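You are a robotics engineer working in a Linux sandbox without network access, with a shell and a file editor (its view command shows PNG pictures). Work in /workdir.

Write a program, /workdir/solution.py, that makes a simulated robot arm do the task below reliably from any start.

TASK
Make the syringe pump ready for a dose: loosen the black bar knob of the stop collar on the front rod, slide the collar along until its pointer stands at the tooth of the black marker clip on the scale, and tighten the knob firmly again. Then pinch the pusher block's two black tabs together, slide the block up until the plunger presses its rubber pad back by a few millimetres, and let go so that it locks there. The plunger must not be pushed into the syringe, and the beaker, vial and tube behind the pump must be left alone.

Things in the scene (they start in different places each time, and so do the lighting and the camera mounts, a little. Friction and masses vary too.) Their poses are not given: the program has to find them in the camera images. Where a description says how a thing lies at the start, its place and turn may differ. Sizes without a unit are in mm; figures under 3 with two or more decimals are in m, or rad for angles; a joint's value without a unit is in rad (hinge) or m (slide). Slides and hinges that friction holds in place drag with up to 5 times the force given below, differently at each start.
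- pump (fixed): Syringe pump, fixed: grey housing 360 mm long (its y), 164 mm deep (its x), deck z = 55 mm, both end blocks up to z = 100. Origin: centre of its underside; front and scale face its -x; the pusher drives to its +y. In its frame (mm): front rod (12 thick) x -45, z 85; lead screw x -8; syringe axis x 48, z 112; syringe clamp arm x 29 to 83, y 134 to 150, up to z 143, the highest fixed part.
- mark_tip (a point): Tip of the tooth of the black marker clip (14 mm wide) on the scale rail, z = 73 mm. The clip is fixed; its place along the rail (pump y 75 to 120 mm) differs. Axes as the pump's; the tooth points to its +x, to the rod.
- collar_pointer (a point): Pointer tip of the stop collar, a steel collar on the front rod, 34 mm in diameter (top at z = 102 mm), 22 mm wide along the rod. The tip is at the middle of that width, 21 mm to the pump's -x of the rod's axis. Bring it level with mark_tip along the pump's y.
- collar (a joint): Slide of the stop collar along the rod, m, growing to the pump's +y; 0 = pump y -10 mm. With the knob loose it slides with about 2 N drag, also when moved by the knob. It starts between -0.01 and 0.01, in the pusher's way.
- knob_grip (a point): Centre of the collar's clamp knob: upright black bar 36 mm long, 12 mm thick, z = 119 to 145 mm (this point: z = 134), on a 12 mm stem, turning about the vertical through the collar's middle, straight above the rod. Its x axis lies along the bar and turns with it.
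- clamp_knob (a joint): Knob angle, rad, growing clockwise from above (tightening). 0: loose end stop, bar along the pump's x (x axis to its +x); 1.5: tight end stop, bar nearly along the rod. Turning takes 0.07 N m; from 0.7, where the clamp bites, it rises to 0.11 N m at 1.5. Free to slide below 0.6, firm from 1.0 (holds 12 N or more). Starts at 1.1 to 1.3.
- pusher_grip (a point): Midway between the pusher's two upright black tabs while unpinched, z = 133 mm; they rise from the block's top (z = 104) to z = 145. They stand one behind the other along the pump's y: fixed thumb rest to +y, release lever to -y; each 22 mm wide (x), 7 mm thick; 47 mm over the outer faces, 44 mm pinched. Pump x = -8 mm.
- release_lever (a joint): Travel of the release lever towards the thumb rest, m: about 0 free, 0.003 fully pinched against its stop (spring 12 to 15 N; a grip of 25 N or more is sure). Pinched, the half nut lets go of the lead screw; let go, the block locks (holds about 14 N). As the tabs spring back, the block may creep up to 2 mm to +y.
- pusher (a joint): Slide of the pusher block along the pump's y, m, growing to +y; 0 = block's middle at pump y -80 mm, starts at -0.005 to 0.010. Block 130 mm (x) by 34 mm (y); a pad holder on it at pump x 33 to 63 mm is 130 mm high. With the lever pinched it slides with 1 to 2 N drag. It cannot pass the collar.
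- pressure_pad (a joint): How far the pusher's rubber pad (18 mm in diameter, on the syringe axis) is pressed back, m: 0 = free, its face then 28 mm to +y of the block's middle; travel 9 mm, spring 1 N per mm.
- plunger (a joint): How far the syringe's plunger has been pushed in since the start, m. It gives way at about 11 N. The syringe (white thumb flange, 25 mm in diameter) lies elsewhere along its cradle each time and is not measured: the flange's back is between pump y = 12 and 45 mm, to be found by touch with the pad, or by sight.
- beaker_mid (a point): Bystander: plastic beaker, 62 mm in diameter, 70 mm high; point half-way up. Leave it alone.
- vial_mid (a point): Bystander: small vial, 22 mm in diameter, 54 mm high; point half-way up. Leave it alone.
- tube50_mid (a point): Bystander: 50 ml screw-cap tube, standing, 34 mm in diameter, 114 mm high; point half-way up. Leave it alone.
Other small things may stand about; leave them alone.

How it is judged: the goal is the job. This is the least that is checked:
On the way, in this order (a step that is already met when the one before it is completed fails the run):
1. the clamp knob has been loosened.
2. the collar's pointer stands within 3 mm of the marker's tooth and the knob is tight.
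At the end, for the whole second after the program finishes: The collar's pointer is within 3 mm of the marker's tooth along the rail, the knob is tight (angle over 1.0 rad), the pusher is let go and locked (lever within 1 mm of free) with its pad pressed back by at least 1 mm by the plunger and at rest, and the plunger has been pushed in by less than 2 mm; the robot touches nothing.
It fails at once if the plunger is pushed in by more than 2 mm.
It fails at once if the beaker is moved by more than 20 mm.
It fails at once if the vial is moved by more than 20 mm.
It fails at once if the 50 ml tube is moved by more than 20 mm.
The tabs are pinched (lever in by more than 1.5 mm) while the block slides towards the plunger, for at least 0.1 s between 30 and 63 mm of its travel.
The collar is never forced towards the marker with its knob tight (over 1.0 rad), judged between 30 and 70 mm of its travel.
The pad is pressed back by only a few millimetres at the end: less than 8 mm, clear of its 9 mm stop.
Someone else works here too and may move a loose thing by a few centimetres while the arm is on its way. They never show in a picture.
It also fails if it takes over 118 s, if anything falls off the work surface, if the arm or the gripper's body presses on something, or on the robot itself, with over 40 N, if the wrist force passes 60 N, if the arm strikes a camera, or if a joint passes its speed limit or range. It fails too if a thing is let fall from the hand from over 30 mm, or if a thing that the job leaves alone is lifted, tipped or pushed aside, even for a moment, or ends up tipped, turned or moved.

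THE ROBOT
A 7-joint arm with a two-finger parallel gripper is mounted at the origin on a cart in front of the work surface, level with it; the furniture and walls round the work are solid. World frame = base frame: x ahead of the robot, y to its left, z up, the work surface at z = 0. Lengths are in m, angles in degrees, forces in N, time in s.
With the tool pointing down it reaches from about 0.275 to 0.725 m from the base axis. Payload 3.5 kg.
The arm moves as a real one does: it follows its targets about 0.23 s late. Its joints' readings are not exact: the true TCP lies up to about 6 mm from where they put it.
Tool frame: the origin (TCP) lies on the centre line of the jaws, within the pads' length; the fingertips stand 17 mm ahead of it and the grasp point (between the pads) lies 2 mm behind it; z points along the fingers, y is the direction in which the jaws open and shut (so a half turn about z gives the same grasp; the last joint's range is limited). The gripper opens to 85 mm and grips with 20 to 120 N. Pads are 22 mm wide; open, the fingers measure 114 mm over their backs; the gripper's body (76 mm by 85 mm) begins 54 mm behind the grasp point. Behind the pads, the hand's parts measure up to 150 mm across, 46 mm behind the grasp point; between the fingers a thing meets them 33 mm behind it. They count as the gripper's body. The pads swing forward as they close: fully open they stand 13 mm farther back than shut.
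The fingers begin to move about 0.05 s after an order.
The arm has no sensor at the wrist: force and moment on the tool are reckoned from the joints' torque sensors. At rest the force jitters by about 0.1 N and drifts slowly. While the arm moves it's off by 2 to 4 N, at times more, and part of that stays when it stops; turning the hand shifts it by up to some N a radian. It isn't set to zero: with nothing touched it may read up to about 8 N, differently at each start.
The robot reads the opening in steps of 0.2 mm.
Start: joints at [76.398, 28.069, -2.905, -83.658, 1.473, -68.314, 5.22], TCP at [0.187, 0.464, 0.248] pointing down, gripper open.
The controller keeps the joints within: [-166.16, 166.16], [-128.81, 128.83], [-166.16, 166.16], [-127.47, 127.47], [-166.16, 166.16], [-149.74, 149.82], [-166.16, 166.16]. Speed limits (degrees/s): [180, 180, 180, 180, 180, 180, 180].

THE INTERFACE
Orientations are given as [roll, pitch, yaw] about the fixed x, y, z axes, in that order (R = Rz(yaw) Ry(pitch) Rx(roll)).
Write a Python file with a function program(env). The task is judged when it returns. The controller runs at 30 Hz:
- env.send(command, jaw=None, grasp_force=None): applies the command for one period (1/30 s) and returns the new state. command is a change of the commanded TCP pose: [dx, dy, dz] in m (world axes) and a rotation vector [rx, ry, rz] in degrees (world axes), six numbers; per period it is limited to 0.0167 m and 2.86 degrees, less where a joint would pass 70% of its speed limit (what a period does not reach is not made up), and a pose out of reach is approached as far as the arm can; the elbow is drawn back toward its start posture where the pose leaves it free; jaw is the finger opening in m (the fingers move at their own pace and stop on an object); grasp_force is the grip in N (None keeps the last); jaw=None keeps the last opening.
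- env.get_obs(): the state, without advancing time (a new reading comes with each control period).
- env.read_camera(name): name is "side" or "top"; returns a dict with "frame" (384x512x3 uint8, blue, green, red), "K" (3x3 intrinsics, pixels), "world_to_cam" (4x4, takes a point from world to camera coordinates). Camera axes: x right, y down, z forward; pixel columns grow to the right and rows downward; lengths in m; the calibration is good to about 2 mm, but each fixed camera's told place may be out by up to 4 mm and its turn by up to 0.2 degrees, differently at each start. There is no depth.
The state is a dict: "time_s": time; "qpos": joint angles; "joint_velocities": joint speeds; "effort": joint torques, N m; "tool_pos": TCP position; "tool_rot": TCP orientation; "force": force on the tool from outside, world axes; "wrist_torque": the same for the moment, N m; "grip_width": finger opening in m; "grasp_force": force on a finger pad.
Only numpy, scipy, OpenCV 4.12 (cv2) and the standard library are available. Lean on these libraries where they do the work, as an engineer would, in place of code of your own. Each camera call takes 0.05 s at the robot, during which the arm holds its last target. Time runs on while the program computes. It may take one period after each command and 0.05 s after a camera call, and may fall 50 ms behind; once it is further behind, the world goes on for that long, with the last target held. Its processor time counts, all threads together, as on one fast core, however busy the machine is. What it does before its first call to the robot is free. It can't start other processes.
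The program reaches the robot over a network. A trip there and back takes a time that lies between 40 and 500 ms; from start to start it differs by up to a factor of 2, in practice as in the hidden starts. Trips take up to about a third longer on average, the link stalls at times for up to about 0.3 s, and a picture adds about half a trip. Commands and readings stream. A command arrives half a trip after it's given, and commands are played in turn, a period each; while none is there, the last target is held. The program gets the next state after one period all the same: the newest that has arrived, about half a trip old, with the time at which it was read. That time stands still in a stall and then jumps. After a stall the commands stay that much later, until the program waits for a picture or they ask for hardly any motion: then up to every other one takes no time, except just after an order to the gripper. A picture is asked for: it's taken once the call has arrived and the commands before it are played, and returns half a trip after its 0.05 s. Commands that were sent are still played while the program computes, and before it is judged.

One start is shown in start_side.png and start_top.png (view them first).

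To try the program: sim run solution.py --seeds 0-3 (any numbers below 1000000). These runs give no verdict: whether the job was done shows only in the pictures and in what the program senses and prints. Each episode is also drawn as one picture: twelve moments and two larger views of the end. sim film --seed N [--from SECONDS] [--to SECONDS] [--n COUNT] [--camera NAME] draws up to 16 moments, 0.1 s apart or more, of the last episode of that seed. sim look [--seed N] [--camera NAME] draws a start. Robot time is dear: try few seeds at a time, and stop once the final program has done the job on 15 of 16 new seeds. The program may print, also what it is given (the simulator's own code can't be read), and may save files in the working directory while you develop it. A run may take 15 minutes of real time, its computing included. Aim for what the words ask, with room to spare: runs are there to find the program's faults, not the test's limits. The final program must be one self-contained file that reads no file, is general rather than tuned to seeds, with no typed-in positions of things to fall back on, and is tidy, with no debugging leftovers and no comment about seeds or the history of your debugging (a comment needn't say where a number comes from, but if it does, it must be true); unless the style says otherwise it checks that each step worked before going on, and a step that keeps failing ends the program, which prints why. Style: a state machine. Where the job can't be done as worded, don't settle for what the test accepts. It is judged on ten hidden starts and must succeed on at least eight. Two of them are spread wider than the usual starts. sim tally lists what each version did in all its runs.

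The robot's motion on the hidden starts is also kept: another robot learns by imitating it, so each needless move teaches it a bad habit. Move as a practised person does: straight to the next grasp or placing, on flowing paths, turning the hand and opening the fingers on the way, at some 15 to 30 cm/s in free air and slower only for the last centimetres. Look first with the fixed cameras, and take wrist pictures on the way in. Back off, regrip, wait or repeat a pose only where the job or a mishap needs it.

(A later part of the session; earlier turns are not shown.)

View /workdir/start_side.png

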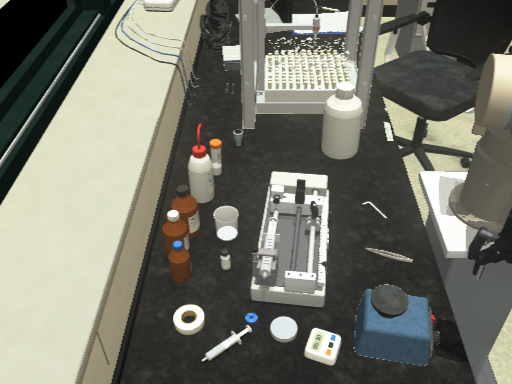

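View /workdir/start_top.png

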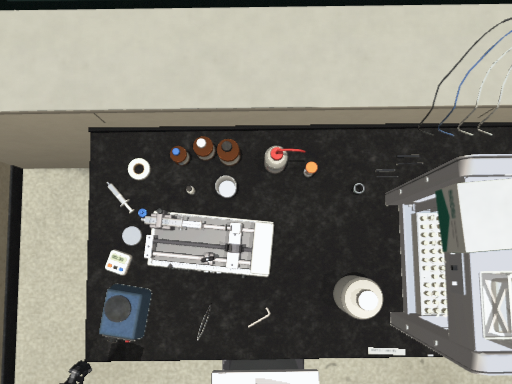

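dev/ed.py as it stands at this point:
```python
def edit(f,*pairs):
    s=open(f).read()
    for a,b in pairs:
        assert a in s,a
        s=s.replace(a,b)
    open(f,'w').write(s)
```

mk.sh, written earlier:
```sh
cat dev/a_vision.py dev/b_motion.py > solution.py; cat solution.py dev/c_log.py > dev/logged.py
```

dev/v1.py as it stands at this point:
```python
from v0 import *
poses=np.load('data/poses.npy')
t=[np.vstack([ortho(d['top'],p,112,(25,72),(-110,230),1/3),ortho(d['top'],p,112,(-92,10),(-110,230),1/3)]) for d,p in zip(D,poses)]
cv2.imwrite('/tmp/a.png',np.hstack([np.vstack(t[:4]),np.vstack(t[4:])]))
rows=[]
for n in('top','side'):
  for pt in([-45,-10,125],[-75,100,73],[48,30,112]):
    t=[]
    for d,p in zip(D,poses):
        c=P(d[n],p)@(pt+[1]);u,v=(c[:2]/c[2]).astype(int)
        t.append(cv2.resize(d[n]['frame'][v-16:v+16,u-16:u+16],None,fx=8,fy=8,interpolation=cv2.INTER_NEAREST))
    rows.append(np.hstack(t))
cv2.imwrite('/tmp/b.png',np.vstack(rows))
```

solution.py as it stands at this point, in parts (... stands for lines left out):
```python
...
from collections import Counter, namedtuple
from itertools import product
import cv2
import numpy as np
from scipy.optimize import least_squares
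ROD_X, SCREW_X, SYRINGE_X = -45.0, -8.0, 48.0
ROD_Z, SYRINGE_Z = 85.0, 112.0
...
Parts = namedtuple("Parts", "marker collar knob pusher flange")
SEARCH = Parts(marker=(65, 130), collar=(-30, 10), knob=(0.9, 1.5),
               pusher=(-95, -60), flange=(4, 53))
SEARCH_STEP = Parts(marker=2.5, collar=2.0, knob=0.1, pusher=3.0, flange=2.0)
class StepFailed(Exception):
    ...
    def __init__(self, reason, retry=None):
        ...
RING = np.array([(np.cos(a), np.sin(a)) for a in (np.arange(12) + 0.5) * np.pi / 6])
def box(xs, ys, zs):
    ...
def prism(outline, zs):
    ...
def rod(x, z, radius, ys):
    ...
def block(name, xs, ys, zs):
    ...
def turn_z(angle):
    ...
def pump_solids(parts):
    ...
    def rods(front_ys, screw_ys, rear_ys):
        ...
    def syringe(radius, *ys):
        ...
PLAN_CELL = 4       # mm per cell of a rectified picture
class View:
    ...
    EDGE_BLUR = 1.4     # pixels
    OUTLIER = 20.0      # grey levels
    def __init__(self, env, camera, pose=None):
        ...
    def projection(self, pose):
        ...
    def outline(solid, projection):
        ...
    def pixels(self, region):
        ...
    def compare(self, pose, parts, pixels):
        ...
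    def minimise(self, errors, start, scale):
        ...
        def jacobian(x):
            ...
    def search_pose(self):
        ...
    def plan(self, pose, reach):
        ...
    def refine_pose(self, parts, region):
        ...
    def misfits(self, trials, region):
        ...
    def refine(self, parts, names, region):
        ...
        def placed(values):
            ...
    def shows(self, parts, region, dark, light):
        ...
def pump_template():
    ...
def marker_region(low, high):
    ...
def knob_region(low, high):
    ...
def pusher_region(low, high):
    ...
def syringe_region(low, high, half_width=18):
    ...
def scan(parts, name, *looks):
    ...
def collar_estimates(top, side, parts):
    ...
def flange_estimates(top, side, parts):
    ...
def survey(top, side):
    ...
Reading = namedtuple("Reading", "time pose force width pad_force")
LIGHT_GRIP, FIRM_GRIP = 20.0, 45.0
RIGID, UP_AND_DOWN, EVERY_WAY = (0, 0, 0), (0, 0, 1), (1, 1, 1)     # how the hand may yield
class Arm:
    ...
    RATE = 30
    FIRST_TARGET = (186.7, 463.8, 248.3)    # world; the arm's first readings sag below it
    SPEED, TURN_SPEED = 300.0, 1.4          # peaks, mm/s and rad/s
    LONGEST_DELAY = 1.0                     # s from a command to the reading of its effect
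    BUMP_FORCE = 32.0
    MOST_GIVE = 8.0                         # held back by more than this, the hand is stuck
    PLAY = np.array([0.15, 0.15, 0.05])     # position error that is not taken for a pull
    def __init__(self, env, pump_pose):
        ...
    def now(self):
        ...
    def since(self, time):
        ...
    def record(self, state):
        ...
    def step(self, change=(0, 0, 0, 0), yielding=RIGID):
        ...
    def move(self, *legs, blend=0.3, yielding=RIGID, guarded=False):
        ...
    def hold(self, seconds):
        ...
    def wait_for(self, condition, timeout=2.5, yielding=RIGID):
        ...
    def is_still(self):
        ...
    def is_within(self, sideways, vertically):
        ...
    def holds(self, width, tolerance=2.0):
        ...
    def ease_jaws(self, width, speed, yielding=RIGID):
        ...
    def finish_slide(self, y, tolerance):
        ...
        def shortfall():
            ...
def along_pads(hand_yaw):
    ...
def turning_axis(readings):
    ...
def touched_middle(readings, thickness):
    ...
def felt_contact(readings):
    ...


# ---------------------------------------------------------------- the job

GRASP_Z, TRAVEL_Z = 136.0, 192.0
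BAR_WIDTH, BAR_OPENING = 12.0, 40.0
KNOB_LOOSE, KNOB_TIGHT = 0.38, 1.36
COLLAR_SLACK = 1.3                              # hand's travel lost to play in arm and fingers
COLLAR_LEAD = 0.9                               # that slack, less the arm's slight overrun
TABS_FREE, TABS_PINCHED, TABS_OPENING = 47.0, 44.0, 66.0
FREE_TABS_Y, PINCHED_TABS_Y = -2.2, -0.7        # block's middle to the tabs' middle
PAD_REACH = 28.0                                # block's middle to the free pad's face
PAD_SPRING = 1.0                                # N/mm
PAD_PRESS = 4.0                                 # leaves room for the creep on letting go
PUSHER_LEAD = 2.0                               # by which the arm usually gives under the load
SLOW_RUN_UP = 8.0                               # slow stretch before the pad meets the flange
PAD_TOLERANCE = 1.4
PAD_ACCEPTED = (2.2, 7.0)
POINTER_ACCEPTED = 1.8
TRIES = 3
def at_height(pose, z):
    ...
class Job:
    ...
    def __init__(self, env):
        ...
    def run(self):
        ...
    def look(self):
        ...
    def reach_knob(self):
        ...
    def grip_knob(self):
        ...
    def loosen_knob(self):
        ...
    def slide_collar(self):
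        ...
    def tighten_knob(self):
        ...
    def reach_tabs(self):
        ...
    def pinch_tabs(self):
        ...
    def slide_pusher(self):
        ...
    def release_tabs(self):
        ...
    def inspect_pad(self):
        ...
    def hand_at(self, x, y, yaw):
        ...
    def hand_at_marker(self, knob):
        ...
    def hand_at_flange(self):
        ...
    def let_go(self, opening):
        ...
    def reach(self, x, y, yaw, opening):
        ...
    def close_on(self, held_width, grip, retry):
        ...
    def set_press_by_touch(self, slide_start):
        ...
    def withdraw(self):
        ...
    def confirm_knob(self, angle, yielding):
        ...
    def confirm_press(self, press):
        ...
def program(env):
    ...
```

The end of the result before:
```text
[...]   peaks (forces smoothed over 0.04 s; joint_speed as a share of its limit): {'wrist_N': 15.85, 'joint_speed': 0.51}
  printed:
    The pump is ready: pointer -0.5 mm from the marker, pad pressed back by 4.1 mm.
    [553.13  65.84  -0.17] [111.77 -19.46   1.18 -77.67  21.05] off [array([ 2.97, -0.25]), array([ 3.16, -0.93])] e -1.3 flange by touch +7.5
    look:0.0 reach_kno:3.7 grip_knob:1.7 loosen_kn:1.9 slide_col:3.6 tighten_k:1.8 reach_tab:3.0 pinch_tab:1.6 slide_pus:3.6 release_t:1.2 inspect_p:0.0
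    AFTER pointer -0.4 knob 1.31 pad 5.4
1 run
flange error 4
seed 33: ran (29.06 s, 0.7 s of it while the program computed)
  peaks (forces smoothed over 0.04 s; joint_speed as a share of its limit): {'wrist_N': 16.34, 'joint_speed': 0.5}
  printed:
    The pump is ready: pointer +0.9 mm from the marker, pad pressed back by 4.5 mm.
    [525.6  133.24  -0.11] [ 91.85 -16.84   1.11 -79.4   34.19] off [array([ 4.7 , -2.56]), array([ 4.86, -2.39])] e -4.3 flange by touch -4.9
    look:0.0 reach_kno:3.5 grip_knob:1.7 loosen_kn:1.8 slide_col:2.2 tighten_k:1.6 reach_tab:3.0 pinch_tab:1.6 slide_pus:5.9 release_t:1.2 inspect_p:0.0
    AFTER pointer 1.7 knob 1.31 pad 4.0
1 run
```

```bash
cd /workdir/dev; python3 - <<'E'
from ed import edit
edit('b_motion.py',("COLLAR_SLACK = 1.3","COLLAR_SLACK = 1.1"),("COLLAR_LEAD = 0.9","COLLAR_LEAD = 0.7"),("PAD_PRESS = 4.0","PAD_PRESS = 3.8"))
E
cd ..; sh dev/mk.sh; awk 'length>100' solution.py; sed -n '105,700p' solution.py
```

```text
        ("clamp", box((29, 83), (134, 150), (137, 143))),
    ]


# ---------------------------------------------------------------- vision

PLAN_CELL = 4       # mm per cell of a rectified picture


class View:
    """One camera's picture, and the pump's pose (world x, y, yaw) as that camera sees it."""

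    EDGE_BLUR = 1.4     # pixels
    OUTLIER = 20.0      # grey levels

    def __init__(self, env, camera, pose=None):
        shot = env.read_camera(camera)
        self.grey = shot["frame"].mean(axis=2, dtype=np.float32)
        self.world_to_image = shot["K"] @ (shot["world_to_cam"][:3] * [1, 1, 1, 1000])
        self.pose = pose

    def projection(self, pose):
        placement = np.eye(4)
        placement[:3, :3], placement[:2, 3] = turn_z(pose[2]), pose[:2]
        return self.world_to_image @ placement

    @staticmethod
    def outline(solid, projection):
        corners = cv2.perspectiveTransform(solid[:, None], projection)
        return cv2.convexHull(corners.astype(np.float32))[:, 0]

    def pixels(self, region):
        """Columns and rows of the pixels that show a convex region."""
        outline = self.outline(region, self.projection(self.pose)).round().astype(np.int32)
        mask = cv2.fillConvexPoly(np.zeros(self.grey.shape, np.uint8), outline, 1)
        return np.array(np.nonzero(mask))[::-1]

    def compare(self, pose, parts, pixels):
        """Draw the model with the best grey for each surface; return the errors and greys."""
        projection, points = self.projection(pose), pixels.astype(np.float32)
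        low, high = points.min(axis=1) - 1, points.max(axis=1) + 1
        uncovered, cover = np.ones(points.shape[1], np.float32), {}
        for name, solid in reversed(pump_solids(parts)):
            corners = self.outline(solid, projection)
            if (corners.min(axis=0) > high).any() or (corners.max(axis=0) < low).any():
                continue
            inward = (np.roll(corners, -1, axis=0) - corners) @ np.float32([[0, 1], [-1, 0]])
            inward /= np.linalg.norm(inward, axis=1, keepdims=True)
            depth = (inward @ points - (inward * corners).sum(axis=1)[:, None]).min(axis=0)
            share = np.clip(0.5 + depth / self.EDGE_BLUR, 0, 1) * uncovered
            cover[name] = cover.get(name, 0) + share
            uncovered -= share
        cover["bench"] = uncovered
        layers = np.array(list(cover.values()), float)
        seen = self.grey[pixels[1], pixels[0]]
        greys = seen.mean() + np.linalg.solve(layers @ layers.T + 0.2 * np.eye(len(layers)),
                                              layers @ (seen - seen.mean()))
        return greys @ layers - seen, dict(zip(cover, greys))

    def minimise(self, errors, start, scale):
        """Robust least squares, with differences large enough to span rounding noise."""
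        def jacobian(x):
            here = errors(x)
            return np.column_stack([(errors(x + step) - here) / step.sum()
                                    for step in 0.05 * np.diag(scale)])
        return least_squares(errors, start, jacobian, x_scale=scale, loss="soft_l1",
                             f_scale=self.OUTLIER, ftol=3e-4, max_nfev=20).x

    def search_pose(self):
        """Match the pump's template over all the bench within reach; return the best score."""
        centre, reach, template = np.array([500.0, 0.0]), (360, 560), pump_template()
        best, half = -1.0, (np.array(template.shape) - 1) / 2
        for yaw in np.radians(np.arange(-48, 49, 3)):
            plan = self.plan((*centre, yaw), reach)
            _, score, _, (col, row) = cv2.minMaxLoc(
                cv2.matchTemplate(plan, template, cv2.TM_CCOEFF_NORMED))
            if score > best:
                shift = turn_z(yaw)[:2, :2] @ (((row, col) + half) * PLAN_CELL - reach)
                best, self.pose = score, np.append(centre + shift, yaw)
        return best

    def plan(self, pose, reach):
        """The picture rectified at rod height, rows along the pose's x and columns along its y."""
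        cells = [[0, PLAN_CELL, -reach[0]], [PLAN_CELL, 0, -reach[1]], [0, 0, ROD_Z], [0, 0, 1]]
        size = [2 * r // PLAN_CELL + 1 for r in reach[::-1]]
        return cv2.warpPerspective(self.grey, self.projection(pose) @ cells, size,
                                   flags=cv2.INTER_LINEAR | cv2.WARP_INVERSE_MAP)

    def refine_pose(self, parts, region):
        pixels = self.pixels(region)[:, ::3]
        self.pose = self.minimise(lambda pose: self.compare(pose, parts, pixels)[0],
                                  self.pose, [2.0, 2.0, 0.01])

    def misfits(self, trials, region):
        """Logarithm of the summed error of each trial, so that regions weigh alike."""
        pixels = self.pixels(region)
        return np.log([np.abs(self.compare(self.pose, p, pixels)[0]).sum() for p in trials])

    def refine(self, parts, names, region):
        """Fit the named parts to a fraction of a pixel."""
        pixels = self.pixels(region)

        def placed(values):
            return parts._replace(**dict(zip(names, values)))
        return placed(self.minimise(lambda v: self.compare(self.pose, placed(v), pixels)[0],
                                    [getattr(parts, n) for n in names],
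                                    [getattr(SEARCH_STEP, n) for n in names]))

    def shows(self, parts, region, dark, light):
        """Whether a black surface stands out against a light one where the model puts them."""
        greys = self.compare(self.pose, parts, self.pixels(region))[1]
        return greys[dark] < 0.75 * greys[light]


def pump_template():
    """Rough brightness of the pump from above, laid out as View.plan does."""
    x, y = np.mgrid[-100:101:PLAN_CELL, -200:201:PLAN_CELL]
    template = np.zeros(x.shape, np.float32)
    for xs, ys, brightness in [((-80, 80), (-178, 178), 1.0), ((-64, 73), (-125, 160), 0.55),
                               ((-51, -39), (-125, 160), 0.9), ((-14, -2), (-125, 160), 0.3),
                               ((40, 56), (-125, 160), 0.9)]:
        template[(x >= xs[0]) & (x <= xs[1]) & (y >= ys[0]) & (y <= ys[1])] = brightness
    return template


def marker_region(low, high):
    return box((-79, -66), (low - 16, high + 16), (73,))


def knob_region(low, high):
    return box((-60, -30), (low - 24, high + 24), (119, 145))


def pusher_region(low, high):
    return box((-58, 30), (low - 30, high + 30), (104, 145))


def syringe_region(low, high, half_width=18):
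    return box((SYRINGE_X - half_width, SYRINGE_X + half_width), (low, high), (105, 125))


def scan(parts, name, *looks):
    """Try one part all over its range and keep what fits the (view, region) pairs best."""
    trials = [parts._replace(**{name: value})
              for value in np.arange(*getattr(SEARCH, name), getattr(SEARCH_STEP, name))]
    return trials[np.argmin(sum(view.misfits(trials, region) for view, region in looks))]


def collar_estimates(top, side, parts):
    """From the whole knob in both views, and from its bright cap alone."""
    y = parts.collar
    landmarks = [(top, knob_region(y, y)), (side, knob_region(y, y)),
                 (top, box((ROD_X - 5, ROD_X + 5), (y - 8, y + 8), (147,)))]
    return [view.refine(parts, ["collar"], region).collar for view, region in landmarks]


def flange_estimates(top, side, parts):
    """One estimate per landmark of the syringe, since a shadow or clutter can spoil any one."""
    y = parts.flange
    landmarks = [(top, syringe_region(y - 12, y + 20)),           # thumb flange
                 (side, syringe_region(y - 12, y + 20)),
                 (top, syringe_region(y + 44, y + 68, 23)),       # barrel's wings
                 (top, syringe_region(y + 150, y + 180, 14))]     # barrel's nose
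    return [view.refine(parts, ["flange"], region).flange for view, region in landmarks]


def survey(top, side):
    """Find the pump in both views and return its parts, or None if the pictures are unclear."""
    if top.search_pose() < 0.5:
        return None
    whole_pump = box((-90, 90), (-190, 190), (0, 110))
    inside_pump = box((-66, 66), (-110, 180), (55, 125))    # leaves out the clutter behind it
    parts = Parts(*np.mean(SEARCH, axis=1))
    top.refine_pose(parts, whole_pump)
    parts = scan(parts, "pusher", (top, pusher_region(*SEARCH.pusher)))
    parts = scan(parts, "collar", (top, knob_region(*SEARCH.collar)))
    parts = scan(parts, "marker", (top, marker_region(*SEARCH.marker)))
    parts = top.refine(parts, ["pusher"], pusher_region(parts.pusher, parts.pusher))
    top.refine_pose(parts, whole_pump)
    for names, region, dark, light in [
            (["pusher"], pusher_region(parts.pusher, parts.pusher), "tab", "pusher"),
            (["collar", "knob"], knob_region(parts.collar, parts.collar), "knob", "knob cap"),
            (["marker"], marker_region(parts.marker, parts.marker), "marker", "rail")]:
        parts = top.refine(parts, names, region)
        if not top.shows(parts, region, dark, light):
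            return None
    side.pose = top.pose
    side.refine_pose(parts, inside_pump)
    parts = scan(parts, "flange", (top, syringe_region(-6, 112)), (side, syringe_region(-6, 65)),
                 (side, syringe_region(160, 228, 14)))
    return parts._replace(collar=np.median(collar_estimates(top, side, parts)),
                          flange=np.median(flange_estimates(top, side, parts)))


# ---------------------------------------------------------------- arm

Reading = namedtuple("Reading", "time pose force width pad_force")
LIGHT_GRIP, FIRM_GRIP = 20.0, 45.0
RIGID, UP_AND_DOWN, EVERY_WAY = (0, 0, 0), (0, 0, 1), (1, 1, 1)     # how the hand may yield


class Arm:
    """Moves the downward-pointing hand; a pose is (x, y, z, yaw) in the pump's frame."""

    RATE = 30
    FIRST_TARGET = (186.7, 463.8, 248.3)    # world; the arm's first readings sag below it
    SPEED, TURN_SPEED = 300.0, 1.4          # peaks, mm/s and rad/s
    LONGEST_DELAY = 1.0                     # s from a command to the reading of its effect
    BUMP_FORCE = 32.0
    MOST_GIVE = 8.0                         # held back by more than this, the hand is stuck
    PLAY = np.array([0.15, 0.15, 0.05])     # position error that is not taken for a pull

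    def __init__(self, env, pump_pose):
        self.env = env
        self.origin, self.heading = np.append(pump_pose[:2], 0), pump_pose[2]
        self.axes = turn_z(self.heading)
        self.history = []
        self.record(env.get_obs())
        self.target = np.append((self.FIRST_TARGET - self.origin) @ self.axes, self.now.pose[3])
        self.jaw, self.grip = self.now.width, LIGHT_GRIP

    @property
    def now(self):
        return self.history[-1]

    def since(self, time):
        return [reading for reading in self.history if reading.time >= time]

    def record(self, state):
        if self.history and state["time_s"] == self.now.time:
            return
        pose = np.append((1000 * state["tool_pos"] - self.origin) @ self.axes,
                         np.radians(state["tool_rot"][2]) - self.heading)
        self.history.append(Reading(state["time_s"], pose, state["force"] @ self.axes,
                                    1000 * state["grip_width"], state["grasp_force"]))

    def step(self, change=(0, 0, 0, 0), yielding=RIGID):
        """One period. A yielding hand follows where the thing it holds pulls it."""
        change = np.array(change, float)
        if self.now.pad_force > 0:
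            pull = (self.now.pose - self.target)[:3] * yielding
            change[:3] += 0.3 * (pull - np.clip(pull, -self.PLAY, self.PLAY))
        self.target = self.target + change
        command = [*(self.axes @ change[:3] / 1000), 0, 0, np.degrees(change[3])]
        self.record(self.env.send(command, self.jaw / 1000, self.grip))

    def move(self, *legs, blend=0.3, yielding=RIGID, guarded=False):
        """Flow through legs of (pose, least duration), each begun before the last has ended."""
        timed, previous, start = [], self.target, 0.0
        for pose, least in legs:
            change = pose - previous
            duration = max(least, np.pi / 2 * np.linalg.norm(change[:3]) / self.SPEED,
                           np.pi / 2 * abs(change[3]) / self.TURN_SPEED)
            timed.append((change, start, duration))
            previous, start = pose, start + duration - blend
        times = np.arange(np.ceil((start + blend) * self.RATE) + 1) / self.RATE
        path = sum(np.outer(np.sin(np.pi / 2 * np.clip((times - start) / duration, 0, 1)) ** 2,
                            change) for change, start, duration in timed)
        force_before = self.now.force
        for change in np.diff(path, axis=0):
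            self.step(change, yielding)
            if guarded and np.linalg.norm(self.now.force - force_before) > self.BUMP_FORCE:
                raise StepFailed("the hand met a hard stop")

    def hold(self, seconds):
        for _ in range(round(seconds * self.RATE)):
            self.step()

    def wait_for(self, condition, timeout=2.5, yielding=RIGID):
        for _ in range(round(timeout * self.RATE)):
            if condition():
                return True
            self.step(yielding=yielding)
        return condition()

    def is_still(self):
        return np.ptp([reading.pose[:3] for reading in self.history[-5:]], axis=0).max() < 0.2

    def is_within(self, sideways, vertically):
        return (abs(self.now.pose - self.target) < (sideways, sideways, vertically, 0.03)).all()

    def holds(self, width, tolerance=2.0):
        return self.now.pad_force > 0.7 * self.grip and abs(self.now.width - width) < tolerance

    def ease_jaws(self, width, speed, yielding=RIGID):
        while self.jaw != width:
            self.jaw = np.clip(width, self.jaw - speed / self.RATE, self.jaw + speed / self.RATE)
            self.step(yielding=yielding)

    def finish_slide(self, y, tolerance):
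        """Make up what drag still holds the compliant arm back by; return what is left."""
        def shortfall():
            return y - self.now.pose[1]

        for _ in range(3):
            self.wait_for(lambda: self.is_still() or abs(shortfall()) < 0.3)
            if not tolerance < abs(shortfall()) < self.MOST_GIVE:
                break
            self.move((self.target + (0, shortfall(), 0, 0), 0.3))
            self.wait_for(lambda: abs(shortfall()) < tolerance, self.LONGEST_DELAY)
        return shortfall()


# ---------------------------------------------------------------- touch

def along_pads(hand_yaw):
    return np.array([np.cos(hand_yaw), np.sin(hand_yaw)])


def turning_axis(readings):
    """Where the knob's axis stood as it began to turn, and how far off it the hand grips.

    The rod fixes the axis's x, so the hand's swing in x gives the radius of its arc.
    """
    x, y, _, yaw = np.transpose([reading.pose for reading in readings])
    turning = yaw > yaw.min() + 0.02
    radius, axis_x = np.polyfit(np.cos(yaw[turning]), x[turning], 1)
    still_clamped = yaw < yaw.min() + 0.15
    axis_y = np.median((y - radius * np.sin(yaw))[still_clamped])
    return np.array([axis_x, axis_y]), radius


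def touched_middle(readings, thickness):
    """The y of a thing's middle between jaws closing along y, from where the first finger met it.

    The hand's place once it grips is no guide, since both fingers and thing give way.
    """
    first = next(i for i, reading in enumerate(readings) if reading.pad_force > 0.3)
    free, touch = readings[max(first - 2, 0)], readings[first]
    push = sum(reading.force[1] - free.force[1] for reading in readings[first:first + 2])
    return touch.pose[1] + np.sign(push) * max(touch.width - thickness, 0) / 2


def felt_contact(readings):
    """The hand's y at which the pad's spring began to push back, over a slide's last stretch."""
    ys = np.maximum.accumulate([reading.pose[1] for reading in readings])
    places = ys[-1] - np.arange(0, 16, 0.2)
    resistance = np.interp(places, ys, [-reading.force[1] for reading in readings])
    return min(places[places > ys[-1] - 11],
               key=lambda y: np.var(resistance - PAD_SPRING * np.maximum(places - y, 0)))


# ---------------------------------------------------------------- the job

GRASP_Z, TRAVEL_Z = 136.0, 192.0
BAR_WIDTH, BAR_OPENING = 12.0, 40.0
KNOB_LOOSE, KNOB_TIGHT = 0.38, 1.36
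COLLAR_SLACK = 1.1                              # hand's travel lost to play in arm and fingers
COLLAR_LEAD = 0.7                               # that slack, less the arm's slight overrun
TABS_FREE, TABS_PINCHED, TABS_OPENING = 47.0, 44.0, 66.0
FREE_TABS_Y, PINCHED_TABS_Y = -2.2, -0.7        # block's middle to the tabs' middle
PAD_REACH = 28.0                                # block's middle to the free pad's face
PAD_SPRING = 1.0                                # N/mm
PAD_PRESS = 3.8                                 # leaves room for the creep on letting go
PUSHER_LEAD = 2.0                               # by which the arm usually gives under the load
SLOW_RUN_UP = 8.0                               # slow stretch before the pad meets the flange
PAD_TOLERANCE = 1.4
PAD_ACCEPTED = (2.2, 7.0)
POINTER_ACCEPTED = 1.8
TRIES = 3


def at_height(pose, z):
    return np.array([pose[0], pose[1], z, pose[3]])


class Job:
    """State machine: each state does and checks one step, and returns the next state."""

    def __init__(self, env):
        self.env = env
        self.arm = None
        self.parts = None               # where the pump's parts are believed to be
        self.side_pose = None           # the pump's pose as the side camera sees it
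        self.offset = np.zeros(2)       # place by the arm's readings minus place by sight
        self.off_centre = 0.0           # from the knob's axis to the hand's, along the bar
        self.collar_lead = COLLAR_LEAD  # how far past the marker the hand aims

    def run(self):
        state, failures = self.look, Counter()
        while state:
            try:
                state = state()
            except StepFailed as failure:
                failures[state.__name__] += 1
                if failure.retry is None or failures[state.__name__] >= TRIES:
                    print(f"Gave up in {state.__name__}: {failure}.")
                    if self.arm:
                        self.withdraw()
                    return
                print(f"Trying again after {state.__name__}: {failure}.")
                state = failure.retry

    # States

    def look(self):
        top, side = View(self.env, "top"), View(self.env, "side")
        self.parts = survey(top, side)
        if self.parts is None:
            raise StepFailed("the pump and its parts were not found", self.look)
        self.side_pose = side.pose
        side_weight = (0.5, 0.25, 0.3)
        self.arm = Arm(self.env, top.pose + side_weight * (side.pose - top.pose))
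        return self.reach_knob

    def reach_knob(self):
        self.reach(ROD_X, self.parts.collar, -self.parts.knob, BAR_OPENING)
        return self.grip_knob

    def grip_knob(self):
        self.close_on(BAR_WIDTH, LIGHT_GRIP, retry=self.reach_knob)
        self.arm.jaw, self.arm.grip = 0.0, FIRM_GRIP
        return self.loosen_knob

    def loosen_knob(self):
        arm, start = self.arm, self.arm.now
        arm.move((np.append(arm.target[:3], -KNOB_LOOSE), 1.4), yielding=EVERY_WAY)
        self.confirm_knob(KNOB_LOOSE, yielding=EVERY_WAY)
        axis, self.off_centre = turning_axis(arm.since(start.time))
        self.offset = axis - (ROD_X, self.parts.collar)
        return self.slide_collar

    def slide_collar(self):
        goal = self.hand_at_marker(KNOB_LOOSE)
        self.arm.move((goal, 1.2), yielding=UP_AND_DOWN, guarded=True)
        shortfall = self.arm.finish_slide(goal[1], tolerance=0.8)
        if abs(shortfall) > POINTER_ACCEPTED:
            raise StepFailed(f"the collar stuck {shortfall:.1f} mm short of the marker")
        return self.tighten_knob

    def tighten_knob(self):
        self.arm.move((self.hand_at_marker(KNOB_TIGHT), 1.2), yielding=UP_AND_DOWN)
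        self.confirm_knob(KNOB_TIGHT, yielding=UP_AND_DOWN)
        # The fingers give across the bar, so only the hand's place along it is trusted.
        pose = self.arm.now.pose
        direction = along_pads(pose[3])
        from_marker = pose[:2] - self.offset - (ROD_X, self.parts.marker)
        error = (from_marker @ direction - self.off_centre) / direction[1] - COLLAR_SLACK
        self.parts = self.parts._replace(collar=self.parts.marker + error, knob=KNOB_TIGHT)
        if abs(error) > POINTER_ACCEPTED:
            self.collar_lead -= error / 2
            raise StepFailed(f"the pointer is {error:+.1f} mm from the marker", self.loosen_knob)
        return self.reach_tabs

    def reach_tabs(self):
        self.reach(SCREW_X, self.parts.pusher + FREE_TABS_Y, 0.0, TABS_OPENING)
        return self.pinch_tabs

    def pinch_tabs(self):
        arm, start = self.arm, self.arm.now
        self.close_on(TABS_PINCHED, FIRM_GRIP, retry=self.reach_tabs)
        middle = np.array([arm.now.pose[0], touched_middle(arm.since(start.time), TABS_FREE)])
        self.offset = middle - (SCREW_X, self.parts.pusher + FREE_TABS_Y)
        return self.slide_pusher

    def slide_pusher(self):
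        arm, start = self.arm, self.arm.now
        contact = self.hand_at_flange()
        run_up = np.clip(contact[1] - start.pose[1], 0, SLOW_RUN_UP)
        arm.move((contact - (0, run_up, 0, 0), 0.9),
                 (contact + (0, PAD_PRESS + PUSHER_LEAD, 0, 0), 1.1),
                 blend=0.5, yielding=UP_AND_DOWN, guarded=True)
        arm.finish_slide(contact[1] + PAD_PRESS, tolerance=1.8)
        arm.wait_for(arm.is_still)
        if run_up == SLOW_RUN_UP:       # a shorter slide shows no level force to compare with
            self.set_press_by_touch(start.time)
        press = arm.now.pose[1] - self.hand_at_flange()[1]
        self.confirm_press(press)
        if not arm.holds(TABS_PINCHED):
            raise StepFailed("the tabs slipped in the jaws", self.reach_tabs)
        return self.release_tabs

    def release_tabs(self):
        """Open gently, so that the block locks before the fingers leave it."""
        self.arm.jaw = TABS_PINCHED - 1
        self.arm.ease_jaws(TABS_FREE + 2, speed=15)
        self.withdraw()
        return self.inspect_pad

    def inspect_pad(self):
        arm, view = self.arm, View(self.env, "side", self.side_pose)
        if not arm.wait_for(lambda: arm.is_within(5, 15) and arm.now.pad_force < 0.3):
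            raise StepFailed("the hand did not come clear of the tabs")
        region = pusher_region(self.parts.pusher, self.parts.pusher)
        seen = view.refine(self.parts, ["pusher"], region)
        press = (seen.pusher + self.parts.pusher) / 2 + PAD_REACH - self.parts.flange
        self.confirm_press(press)
        print(f"The pump is ready: pointer {self.parts.collar - self.parts.marker:+.1f} mm from "
              f"the marker, pad pressed back by {press:.1f} mm.")
        return None

    # Moves and checks that the states share

    def hand_at(self, x, y, yaw):
        return np.array([*(self.offset + (x, y)), GRASP_Z, yaw])

    def hand_at_marker(self, knob):
        """The pose in which the hand holds the knob at this angle, the collar at the marker."""
        x, y = self.off_centre * along_pads(-knob) + (ROD_X, self.parts.marker + self.collar_lead)
        return at_height(self.hand_at(x, y, -knob), self.arm.target[2])

    def hand_at_flange(self):
        """The pose in which the hand holds the tabs, the pad just touching the flange."""
        y = self.parts.flange - PAD_REACH + PINCHED_TABS_Y
        return at_height(self.hand_at(SCREW_X, y, 0.0), self.arm.target[2])

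    def let_go(self, opening):
        """Open the fingers; return the leg that lifts them out of the pump, if they are in it."""
        self.arm.jaw = opening
        if self.arm.now.pad_force > 1:
            self.arm.hold(0.1)
        if self.arm.target[2] > TRAVEL_Z - 1:
            return []
        return [(at_height(self.arm.target, TRAVEL_Z), 0.65)]

    def reach(self, x, y, yaw, opening):
        """Go over the pump's parts and down to a grasp, in one arc."""
        grasp = self.hand_at(x, y, yaw)
        self.arm.move(*self.let_go(opening), (at_height(grasp, TRAVEL_Z), 0.6), (grasp, 0.8),
                      guarded=True)
        if not self.arm.wait_for(lambda: self.arm.is_within(2, 20)):
            raise StepFailed("the hand was blocked on its way down")

    def close_on(self, held_width, grip, retry):
        """Close the jaws gently, letting the thing between them centre the hand."""
        arm = self.arm
        arm.grip = grip
        arm.ease_jaws(held_width - 5, speed=24, yielding=EVERY_WAY)
        if not arm.wait_for(lambda: arm.holds(held_width), yielding=EVERY_WAY):
            raise StepFailed(f"the jaws closed to {arm.now.width:.1f} mm", retry)

    def set_press_by_touch(self, slide_start):
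        """Correct the flange's place by where it was felt; touch wins a clear disagreement."""
        arm, seen_flange, seen_contact = self.arm, self.parts.flange, self.hand_at_flange()[1]
        for _ in range(5):
            surprise = felt_contact(arm.since(slide_start)) - seen_contact
            trust = np.interp(abs(surprise), (2.0, 3.5), (0.5, 1.0))
            self.parts = self.parts._replace(flange=seen_flange + trust * surprise)
            goal = self.hand_at_flange()[1] + PAD_PRESS
            far_enough = goal - arm.now.pose[1] < PAD_TOLERANCE
            arm.finish_slide(goal, PAD_TOLERANCE)
            arm.wait_for(arm.is_still)
            if far_enough:
                return
        raise StepFailed("the plunger was not felt")

    def withdraw(self):
        for leg in self.let_go(np.clip(self.arm.now.width + 22, BAR_OPENING, TABS_OPENING)):
            self.arm.move(leg)

    def confirm_knob(self, angle, yielding):
        """A bar that still lies flat between the pads has turned as far as the hand."""
        arm = self.arm
        if not arm.wait_for(lambda: abs(arm.now.pose[3] + angle) < 0.1, yielding=yielding):
            raise StepFailed(f"the knob stuck at {-arm.now.pose[3]:.2f} rad")
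        if not arm.holds(BAR_WIDTH):
            raise StepFailed("the knob slipped in the jaws")

    def confirm_press(self, press):
        self.parts = self.parts._replace(pusher=self.parts.flange - PAD_REACH + press)
        if not PAD_ACCEPTED[0] < press < PAD_ACCEPTED[1]:
            raise StepFailed(f"the pad is pressed back by {press:.1f} mm", self.reach_tabs)


def program(env):
    cv2.setNumThreads(1)
    Job(env).run()
```

```bash
cd /workdir/dev; python3 - <<'E'
from ed import edit
edit('b_motion.py',("force_before = self.now.force","free_force = next(r.force for r in reversed(self.history) if r.pad_force < TOUCH_FORCE)"),("force_before","free_force"),
("LIGHT_GRIP, FIRM_GRIP = 20.0, 45.0","TOUCH_FORCE, LIGHT_GRIP, FIRM_GRIP = 0.3, 20.0, 45.0                # on a finger pad"),("pad_force > 0.3","pad_force > TOUCH_FORCE"),("pad_force < 0.3","pad_force < TOUCH_FORCE"),("pad_force > 1:","pad_force > TOUCH_FORCE:"),
("def holds(self, width, tolerance=2.0)","def holds(self, width)"),("- width) < tolerance","- width) < 2.0"))
E
cd ..; sh dev/mk.sh; sim run solution.py --seeds 100-107
```

```text
seed 100: ran (24.38 s, 0.6 s of it while the program computed)
  peaks (forces smoothed over 0.04 s; joint_speed as a share of its limit): {'wrist_N': 20.02, 'joint_speed': 0.5}
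  printed:
    The pump is ready: pointer -0.6 mm from the marker, pad pressed back by 5.1 mm.
seed 101: ran (24.02 s, 0.6 s of it while the program computed)
  peaks (forces smoothed over 0.04 s; joint_speed as a share of its limit): {'wrist_N': 14.71, 'joint_speed': 0.53}
  printed:
    The pump is ready: pointer -0.2 mm from the marker, pad pressed back by 3.9 mm.
seed 102: ran (23.44 s, 0.62 s of it while the program computed)
  peaks (forces smoothed over 0.04 s; joint_speed as a share of its limit): {'wrist_N': 12.01, 'joint_speed': 0.49}
  printed:
    The pump is ready: pointer -0.4 mm from the marker, pad pressed back by 4.0 mm.
seed 103: ran (23.52 s, 0.68 s of it while the program computed)
  peaks (forces smoothed over 0.04 s; joint_speed as a share of its limit): {'wrist_N': 17.3, 'joint_speed': 0.47}
  printed:
    The pump is ready: pointer -0.3 mm from the marker, pad pressed back by 5.1 mm.
seed 104: ran (22.18 s, 0.51 s of it while the program computed)
  peaks (forces smoothed over 0.04 s; joint_speed as a share of its limit): {'wrist_N': 26.88, 'joint_speed': 0.5}
  printed:
    The pump is ready: pointer +0.7 mm from the marker, pad pressed back by 4.7 mm.
seed 105: ran (23.08 s, 0.62 s of it while the program computed)
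  peaks (forces smoothed over 0.04 s; joint_speed as a share of its limit): {'wrist_N': 18.6, 'joint_speed': 0.51}
  printed:
    The pump is ready: pointer +0.8 mm from the marker, pad pressed back by 3.9 mm.
seed 106: ran (23.38 s, 0.71 s of it while the program computed)
  peaks (forces smoothed over 0.04 s; joint_speed as a share of its limit): {'wrist_N': 16.78, 'joint_speed': 0.49}
  printed:
    The pump is ready: pointer -0.4 mm from the marker, pad pressed back by 4.3 mm.
seed 107: ran (24.9 s, 0.46 s of it while the program computed)
  peaks (forces smoothed over 0.04 s; joint_speed as a share of its limit): {'wrist_N': 17.95, 'joint_speed': 0.49}
  printed:
    The pump is ready: pointer -1.0 mm from the marker, pad pressed back by 3.9 mm.
seed 100 drawn, picture: /workdir/pics/film_35_100.png
seed 101 drawn, picture: /workdir/pics/film_35_101.png
seed 102 drawn, picture: /workdir/pics/film_35_102.png
seed 103 drawn, picture: /workdir/pics/film_35_103.png
seed 104 drawn, picture: /workdir/pics/film_35_104.png
seed 105 drawn, picture: /workdir/pics/film_35_105.png
seed 106 drawn, picture: /workdir/pics/film_35_106.png
seed 107 drawn, picture: /workdir/pics/film_35_107.png
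8 run
```

```bash
cd /workdir; sim run solution.py --seeds 108-115 | grep -v drawn; python3 -c "
import cv2,glob,numpy as np
t=[]
for s in range(100,116):
    im=cv2.imread(glob.glob(f'pics/film_*_{s}.png')[0]);c=cv2.resize(im[835:1055,840:1040],None,fx=2.4,fy=2.4,interpolation=cv2.INTER_CUBIC);cv2.putText(c,str(s),(5,20),0,.7,(0,255,255),2);t.append(c)
cv2.imwrite('/tmp/a.png',np.vstack([np.hstack(t[i:i+4]) for i in range(0,16,4)]))"; sim tally
```

View /tmp/a.png

```text
seed 108: ran (24.54 s, 0.63 s of it while the program computed)
  peaks (forces smoothed over 0.04 s; joint_speed as a share of its limit): {'wrist_N': 19.19, 'joint_speed': 0.48}
  printed:
    The pump is ready: pointer -0.4 mm from the marker, pad pressed back by 4.2 mm.
seed 109: ran (25.72 s, 0.64 s of it while the program computed)
  peaks (forces smoothed over 0.04 s; joint_speed as a share of its limit): {'wrist_N': 18.79, 'joint_speed': 0.5}
  printed:
    The pump is ready: pointer -0.5 mm from the marker, pad pressed back by 5.2 mm.
seed 110: ran (23.12 s, 0.72 s of it while the program computed)
  peaks (forces smoothed over 0.04 s; joint_speed as a share of its limit): {'wrist_N': 22.17, 'joint_speed': 0.51}
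  printed:
    The pump is ready: pointer -0.6 mm from the marker, pad pressed back by 4.6 mm.
seed 111: ran (25.09 s, 0.61 s of it while the program computed)
  peaks (forces smoothed over 0.04 s; joint_speed as a share of its limit): {'wrist_N': 18.96, 'joint_speed': 0.47}
  printed:
    The pump is ready: pointer -0.4 mm from the marker, pad pressed back by 3.7 mm.
seed 112: ran (23.73 s, 0.66 s of it while the program computed)
  peaks (forces smoothed over 0.04 s; joint_speed as a share of its limit): {'wrist_N': 17.89, 'joint_speed': 0.5}
  printed:
    The pump is ready: pointer +0.7 mm from the marker, pad pressed back by 4.7 mm.
seed 113: ran (22.72 s, 0.54 s of it while the program computed)
  peaks (forces smoothed over 0.04 s; joint_speed as a share of its limit): {'wrist_N': 17.34, 'joint_speed': 0.5}
  printed:
    The pump is ready: pointer -0.9 mm from the marker, pad pressed back by 4.0 mm.
seed 114: ran (23.14 s, 0.66 s of it while the program computed)
  peaks (forces smoothed over 0.04 s; joint_speed as a share of its limit): {'wrist_N': 19.54, 'joint_speed': 0.51}
  printed:
    The pump is ready: pointer -0.7 mm from the marker, pad pressed back by 4.0 mm.
seed 115: ran (24.02 s, 0.53 s of it while the program computed)
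  peaks (forces smoothed over 0.04 s; joint_speed as a share of its limit): {'wrist_N': 18.53, 'joint_speed': 0.47}
  printed:
    The pump is ready: pointer -0.0 mm from the marker, pad pressed back by 5.4 mm.
8 run
version 1, dev/cap.py: 8 runs, on seeds 0-7; peak wrist force 0 N, highest fall 0 mm, largest shift of a thing to be left alone 2 mm
version 2, dev/probe.py: 1 runs, on seeds 3; peak wrist force 12 N, highest fall 0 mm, largest shift of a thing to be left alone 1 mm
version 3, dev/logged.py: 3 runs, on seeds 0-2; peak wrist force 33 N, highest fall 0 mm, largest shift of a thing to be left alone 2 mm
version 4, dev/logged.py: 4 runs, on seeds 2-5; peak wrist force 25 N, highest fall 0 mm, largest shift of a thing to be left alone 2 mm
version 5, dev/logged.py: 6 runs, on seeds 10-15; peak wrist force 18 N, highest fall 0 mm, largest shift of a thing to be left alone 1 mm
version 6, dev/logged.py: 3 runs, on seeds 20-22; peak wrist force 20 N, highest fall 0 mm, largest shift of a thing to be left alone 1 mm
version 7, dev/fault.py: 1 runs, on seeds 23; peak wrist force 16 N, highest fall 0 mm, largest shift of a thing to be left alone 1 mm
version 8, dev/fault.py: 1 runs, on seeds 33; peak wrist force 16 N, highest fall 0 mm, largest shift of a thing to be left alone 1 mm
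version 9, solution.py as it stands: 16 runs, on seeds 100-115; peak wrist force 27 N, highest fall 0 mm, largest shift of a thing to be left alone 1 mm
```

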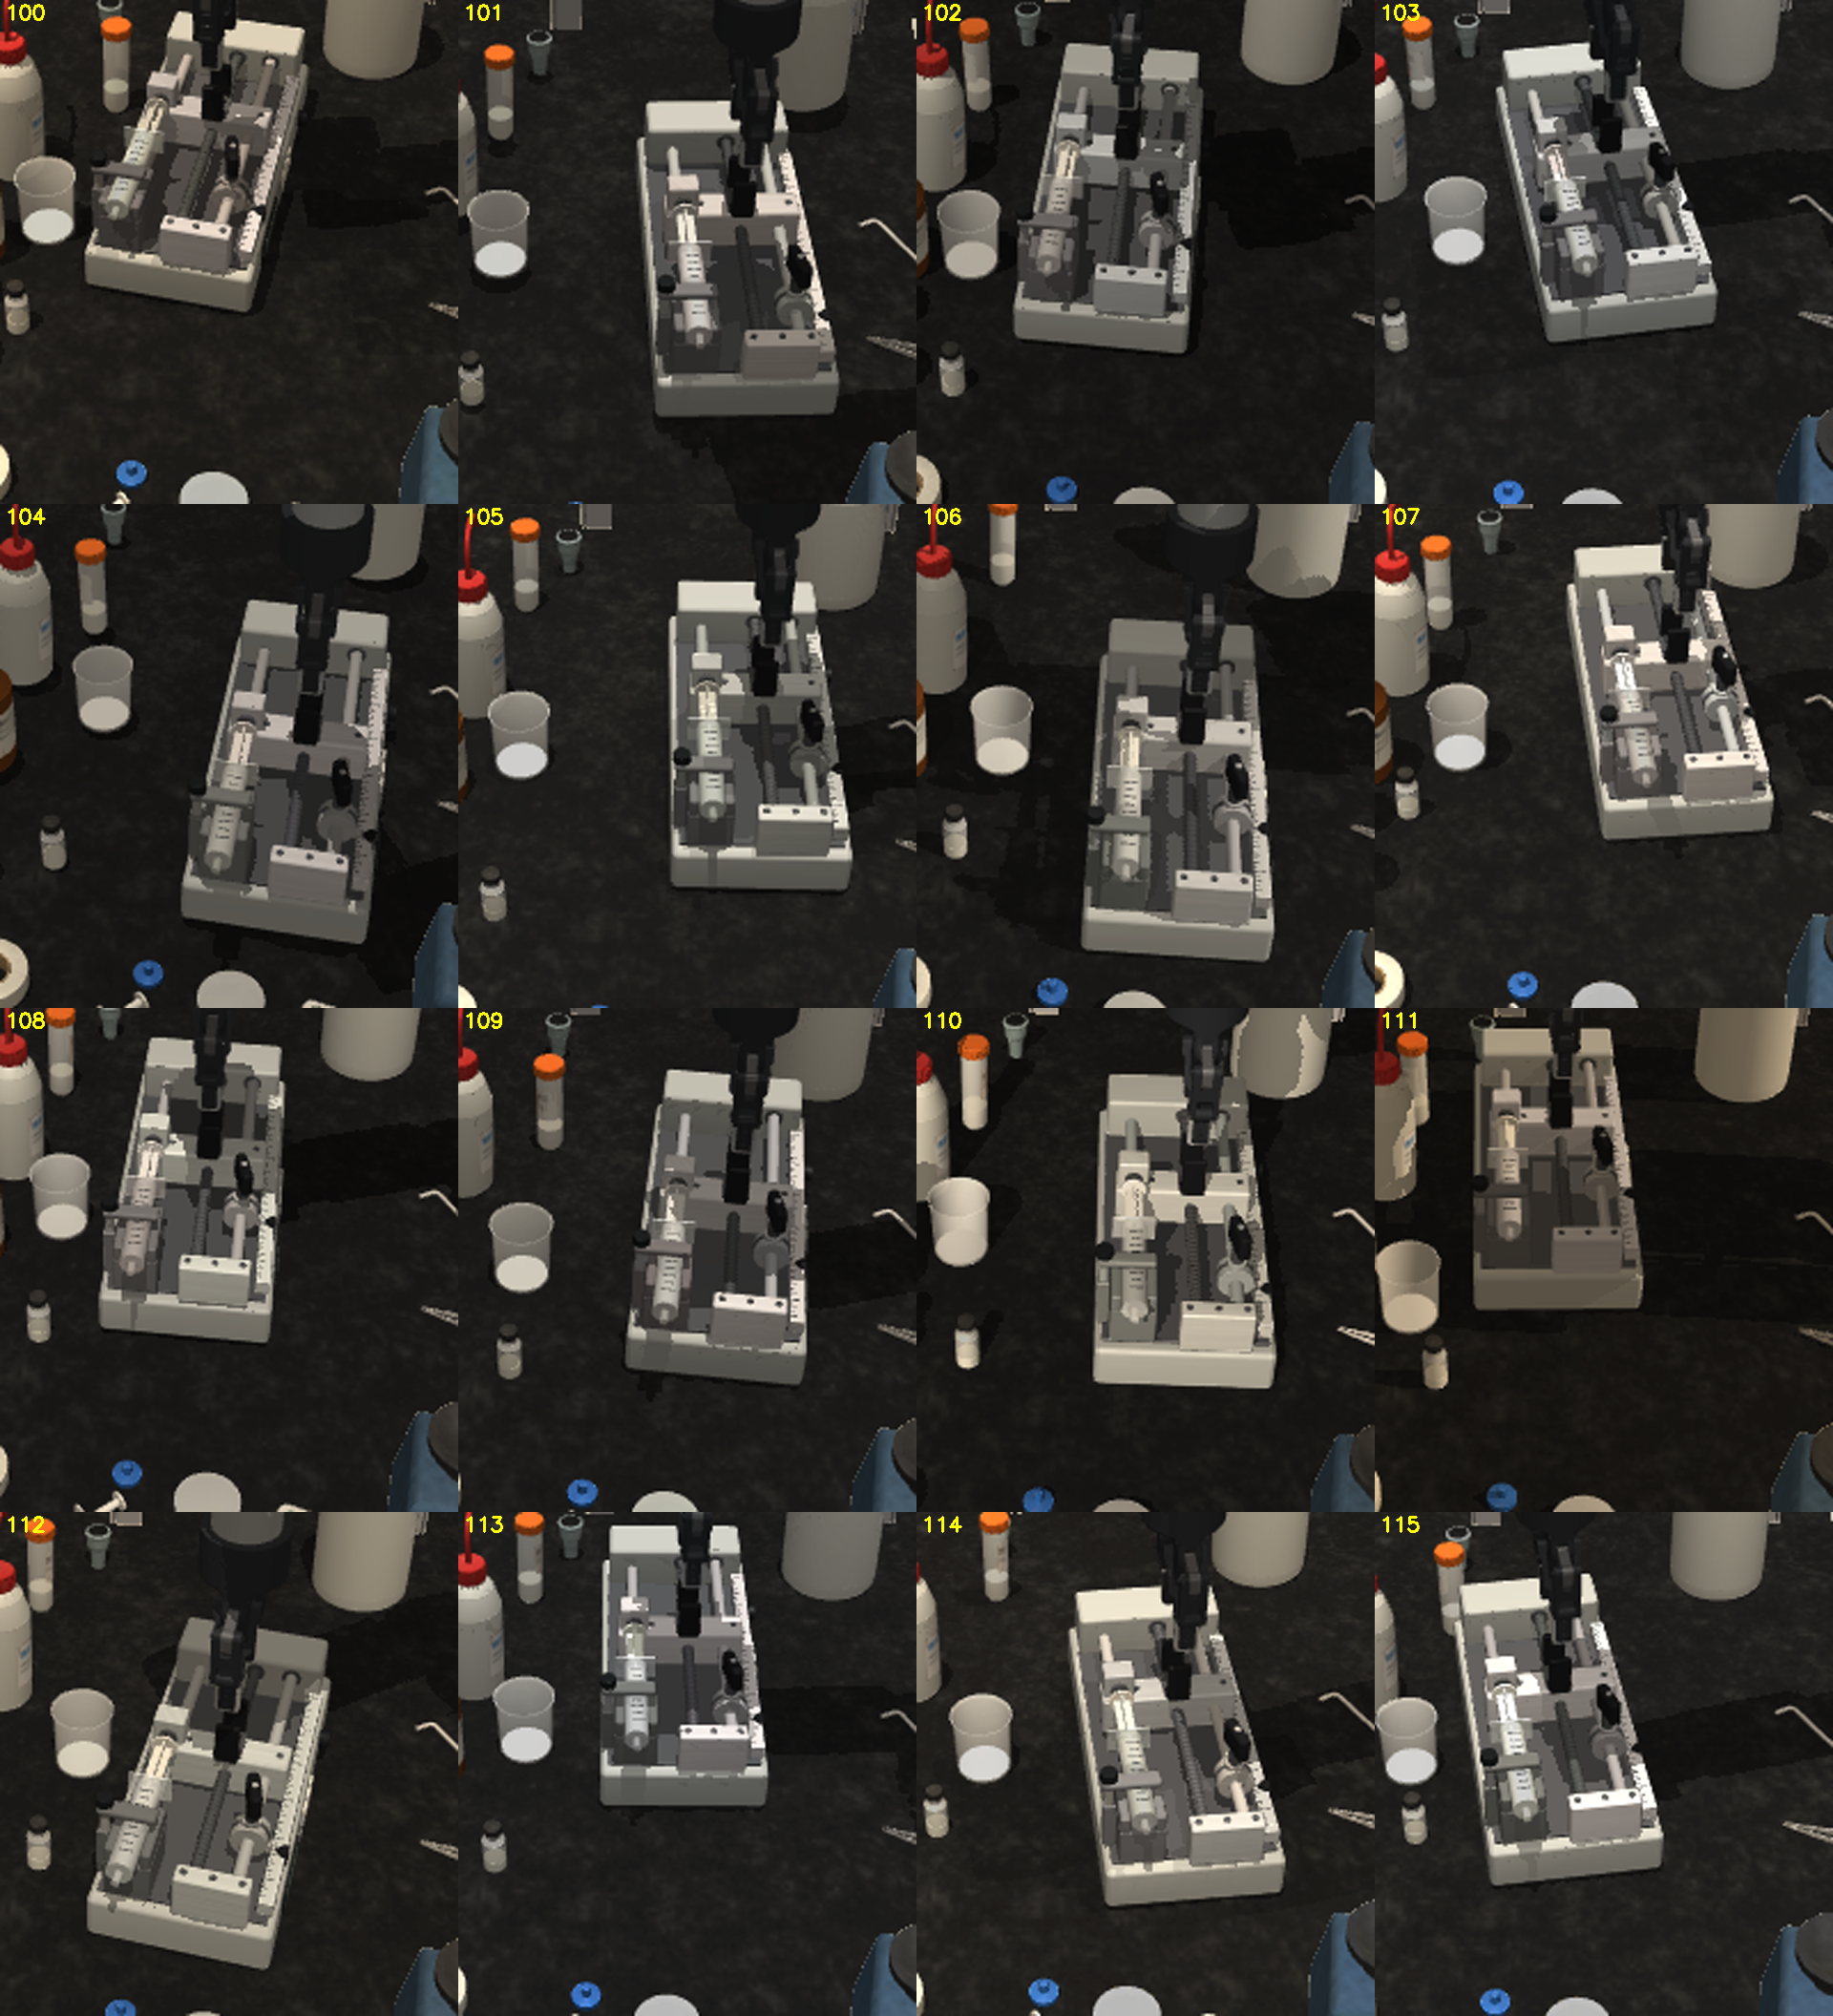

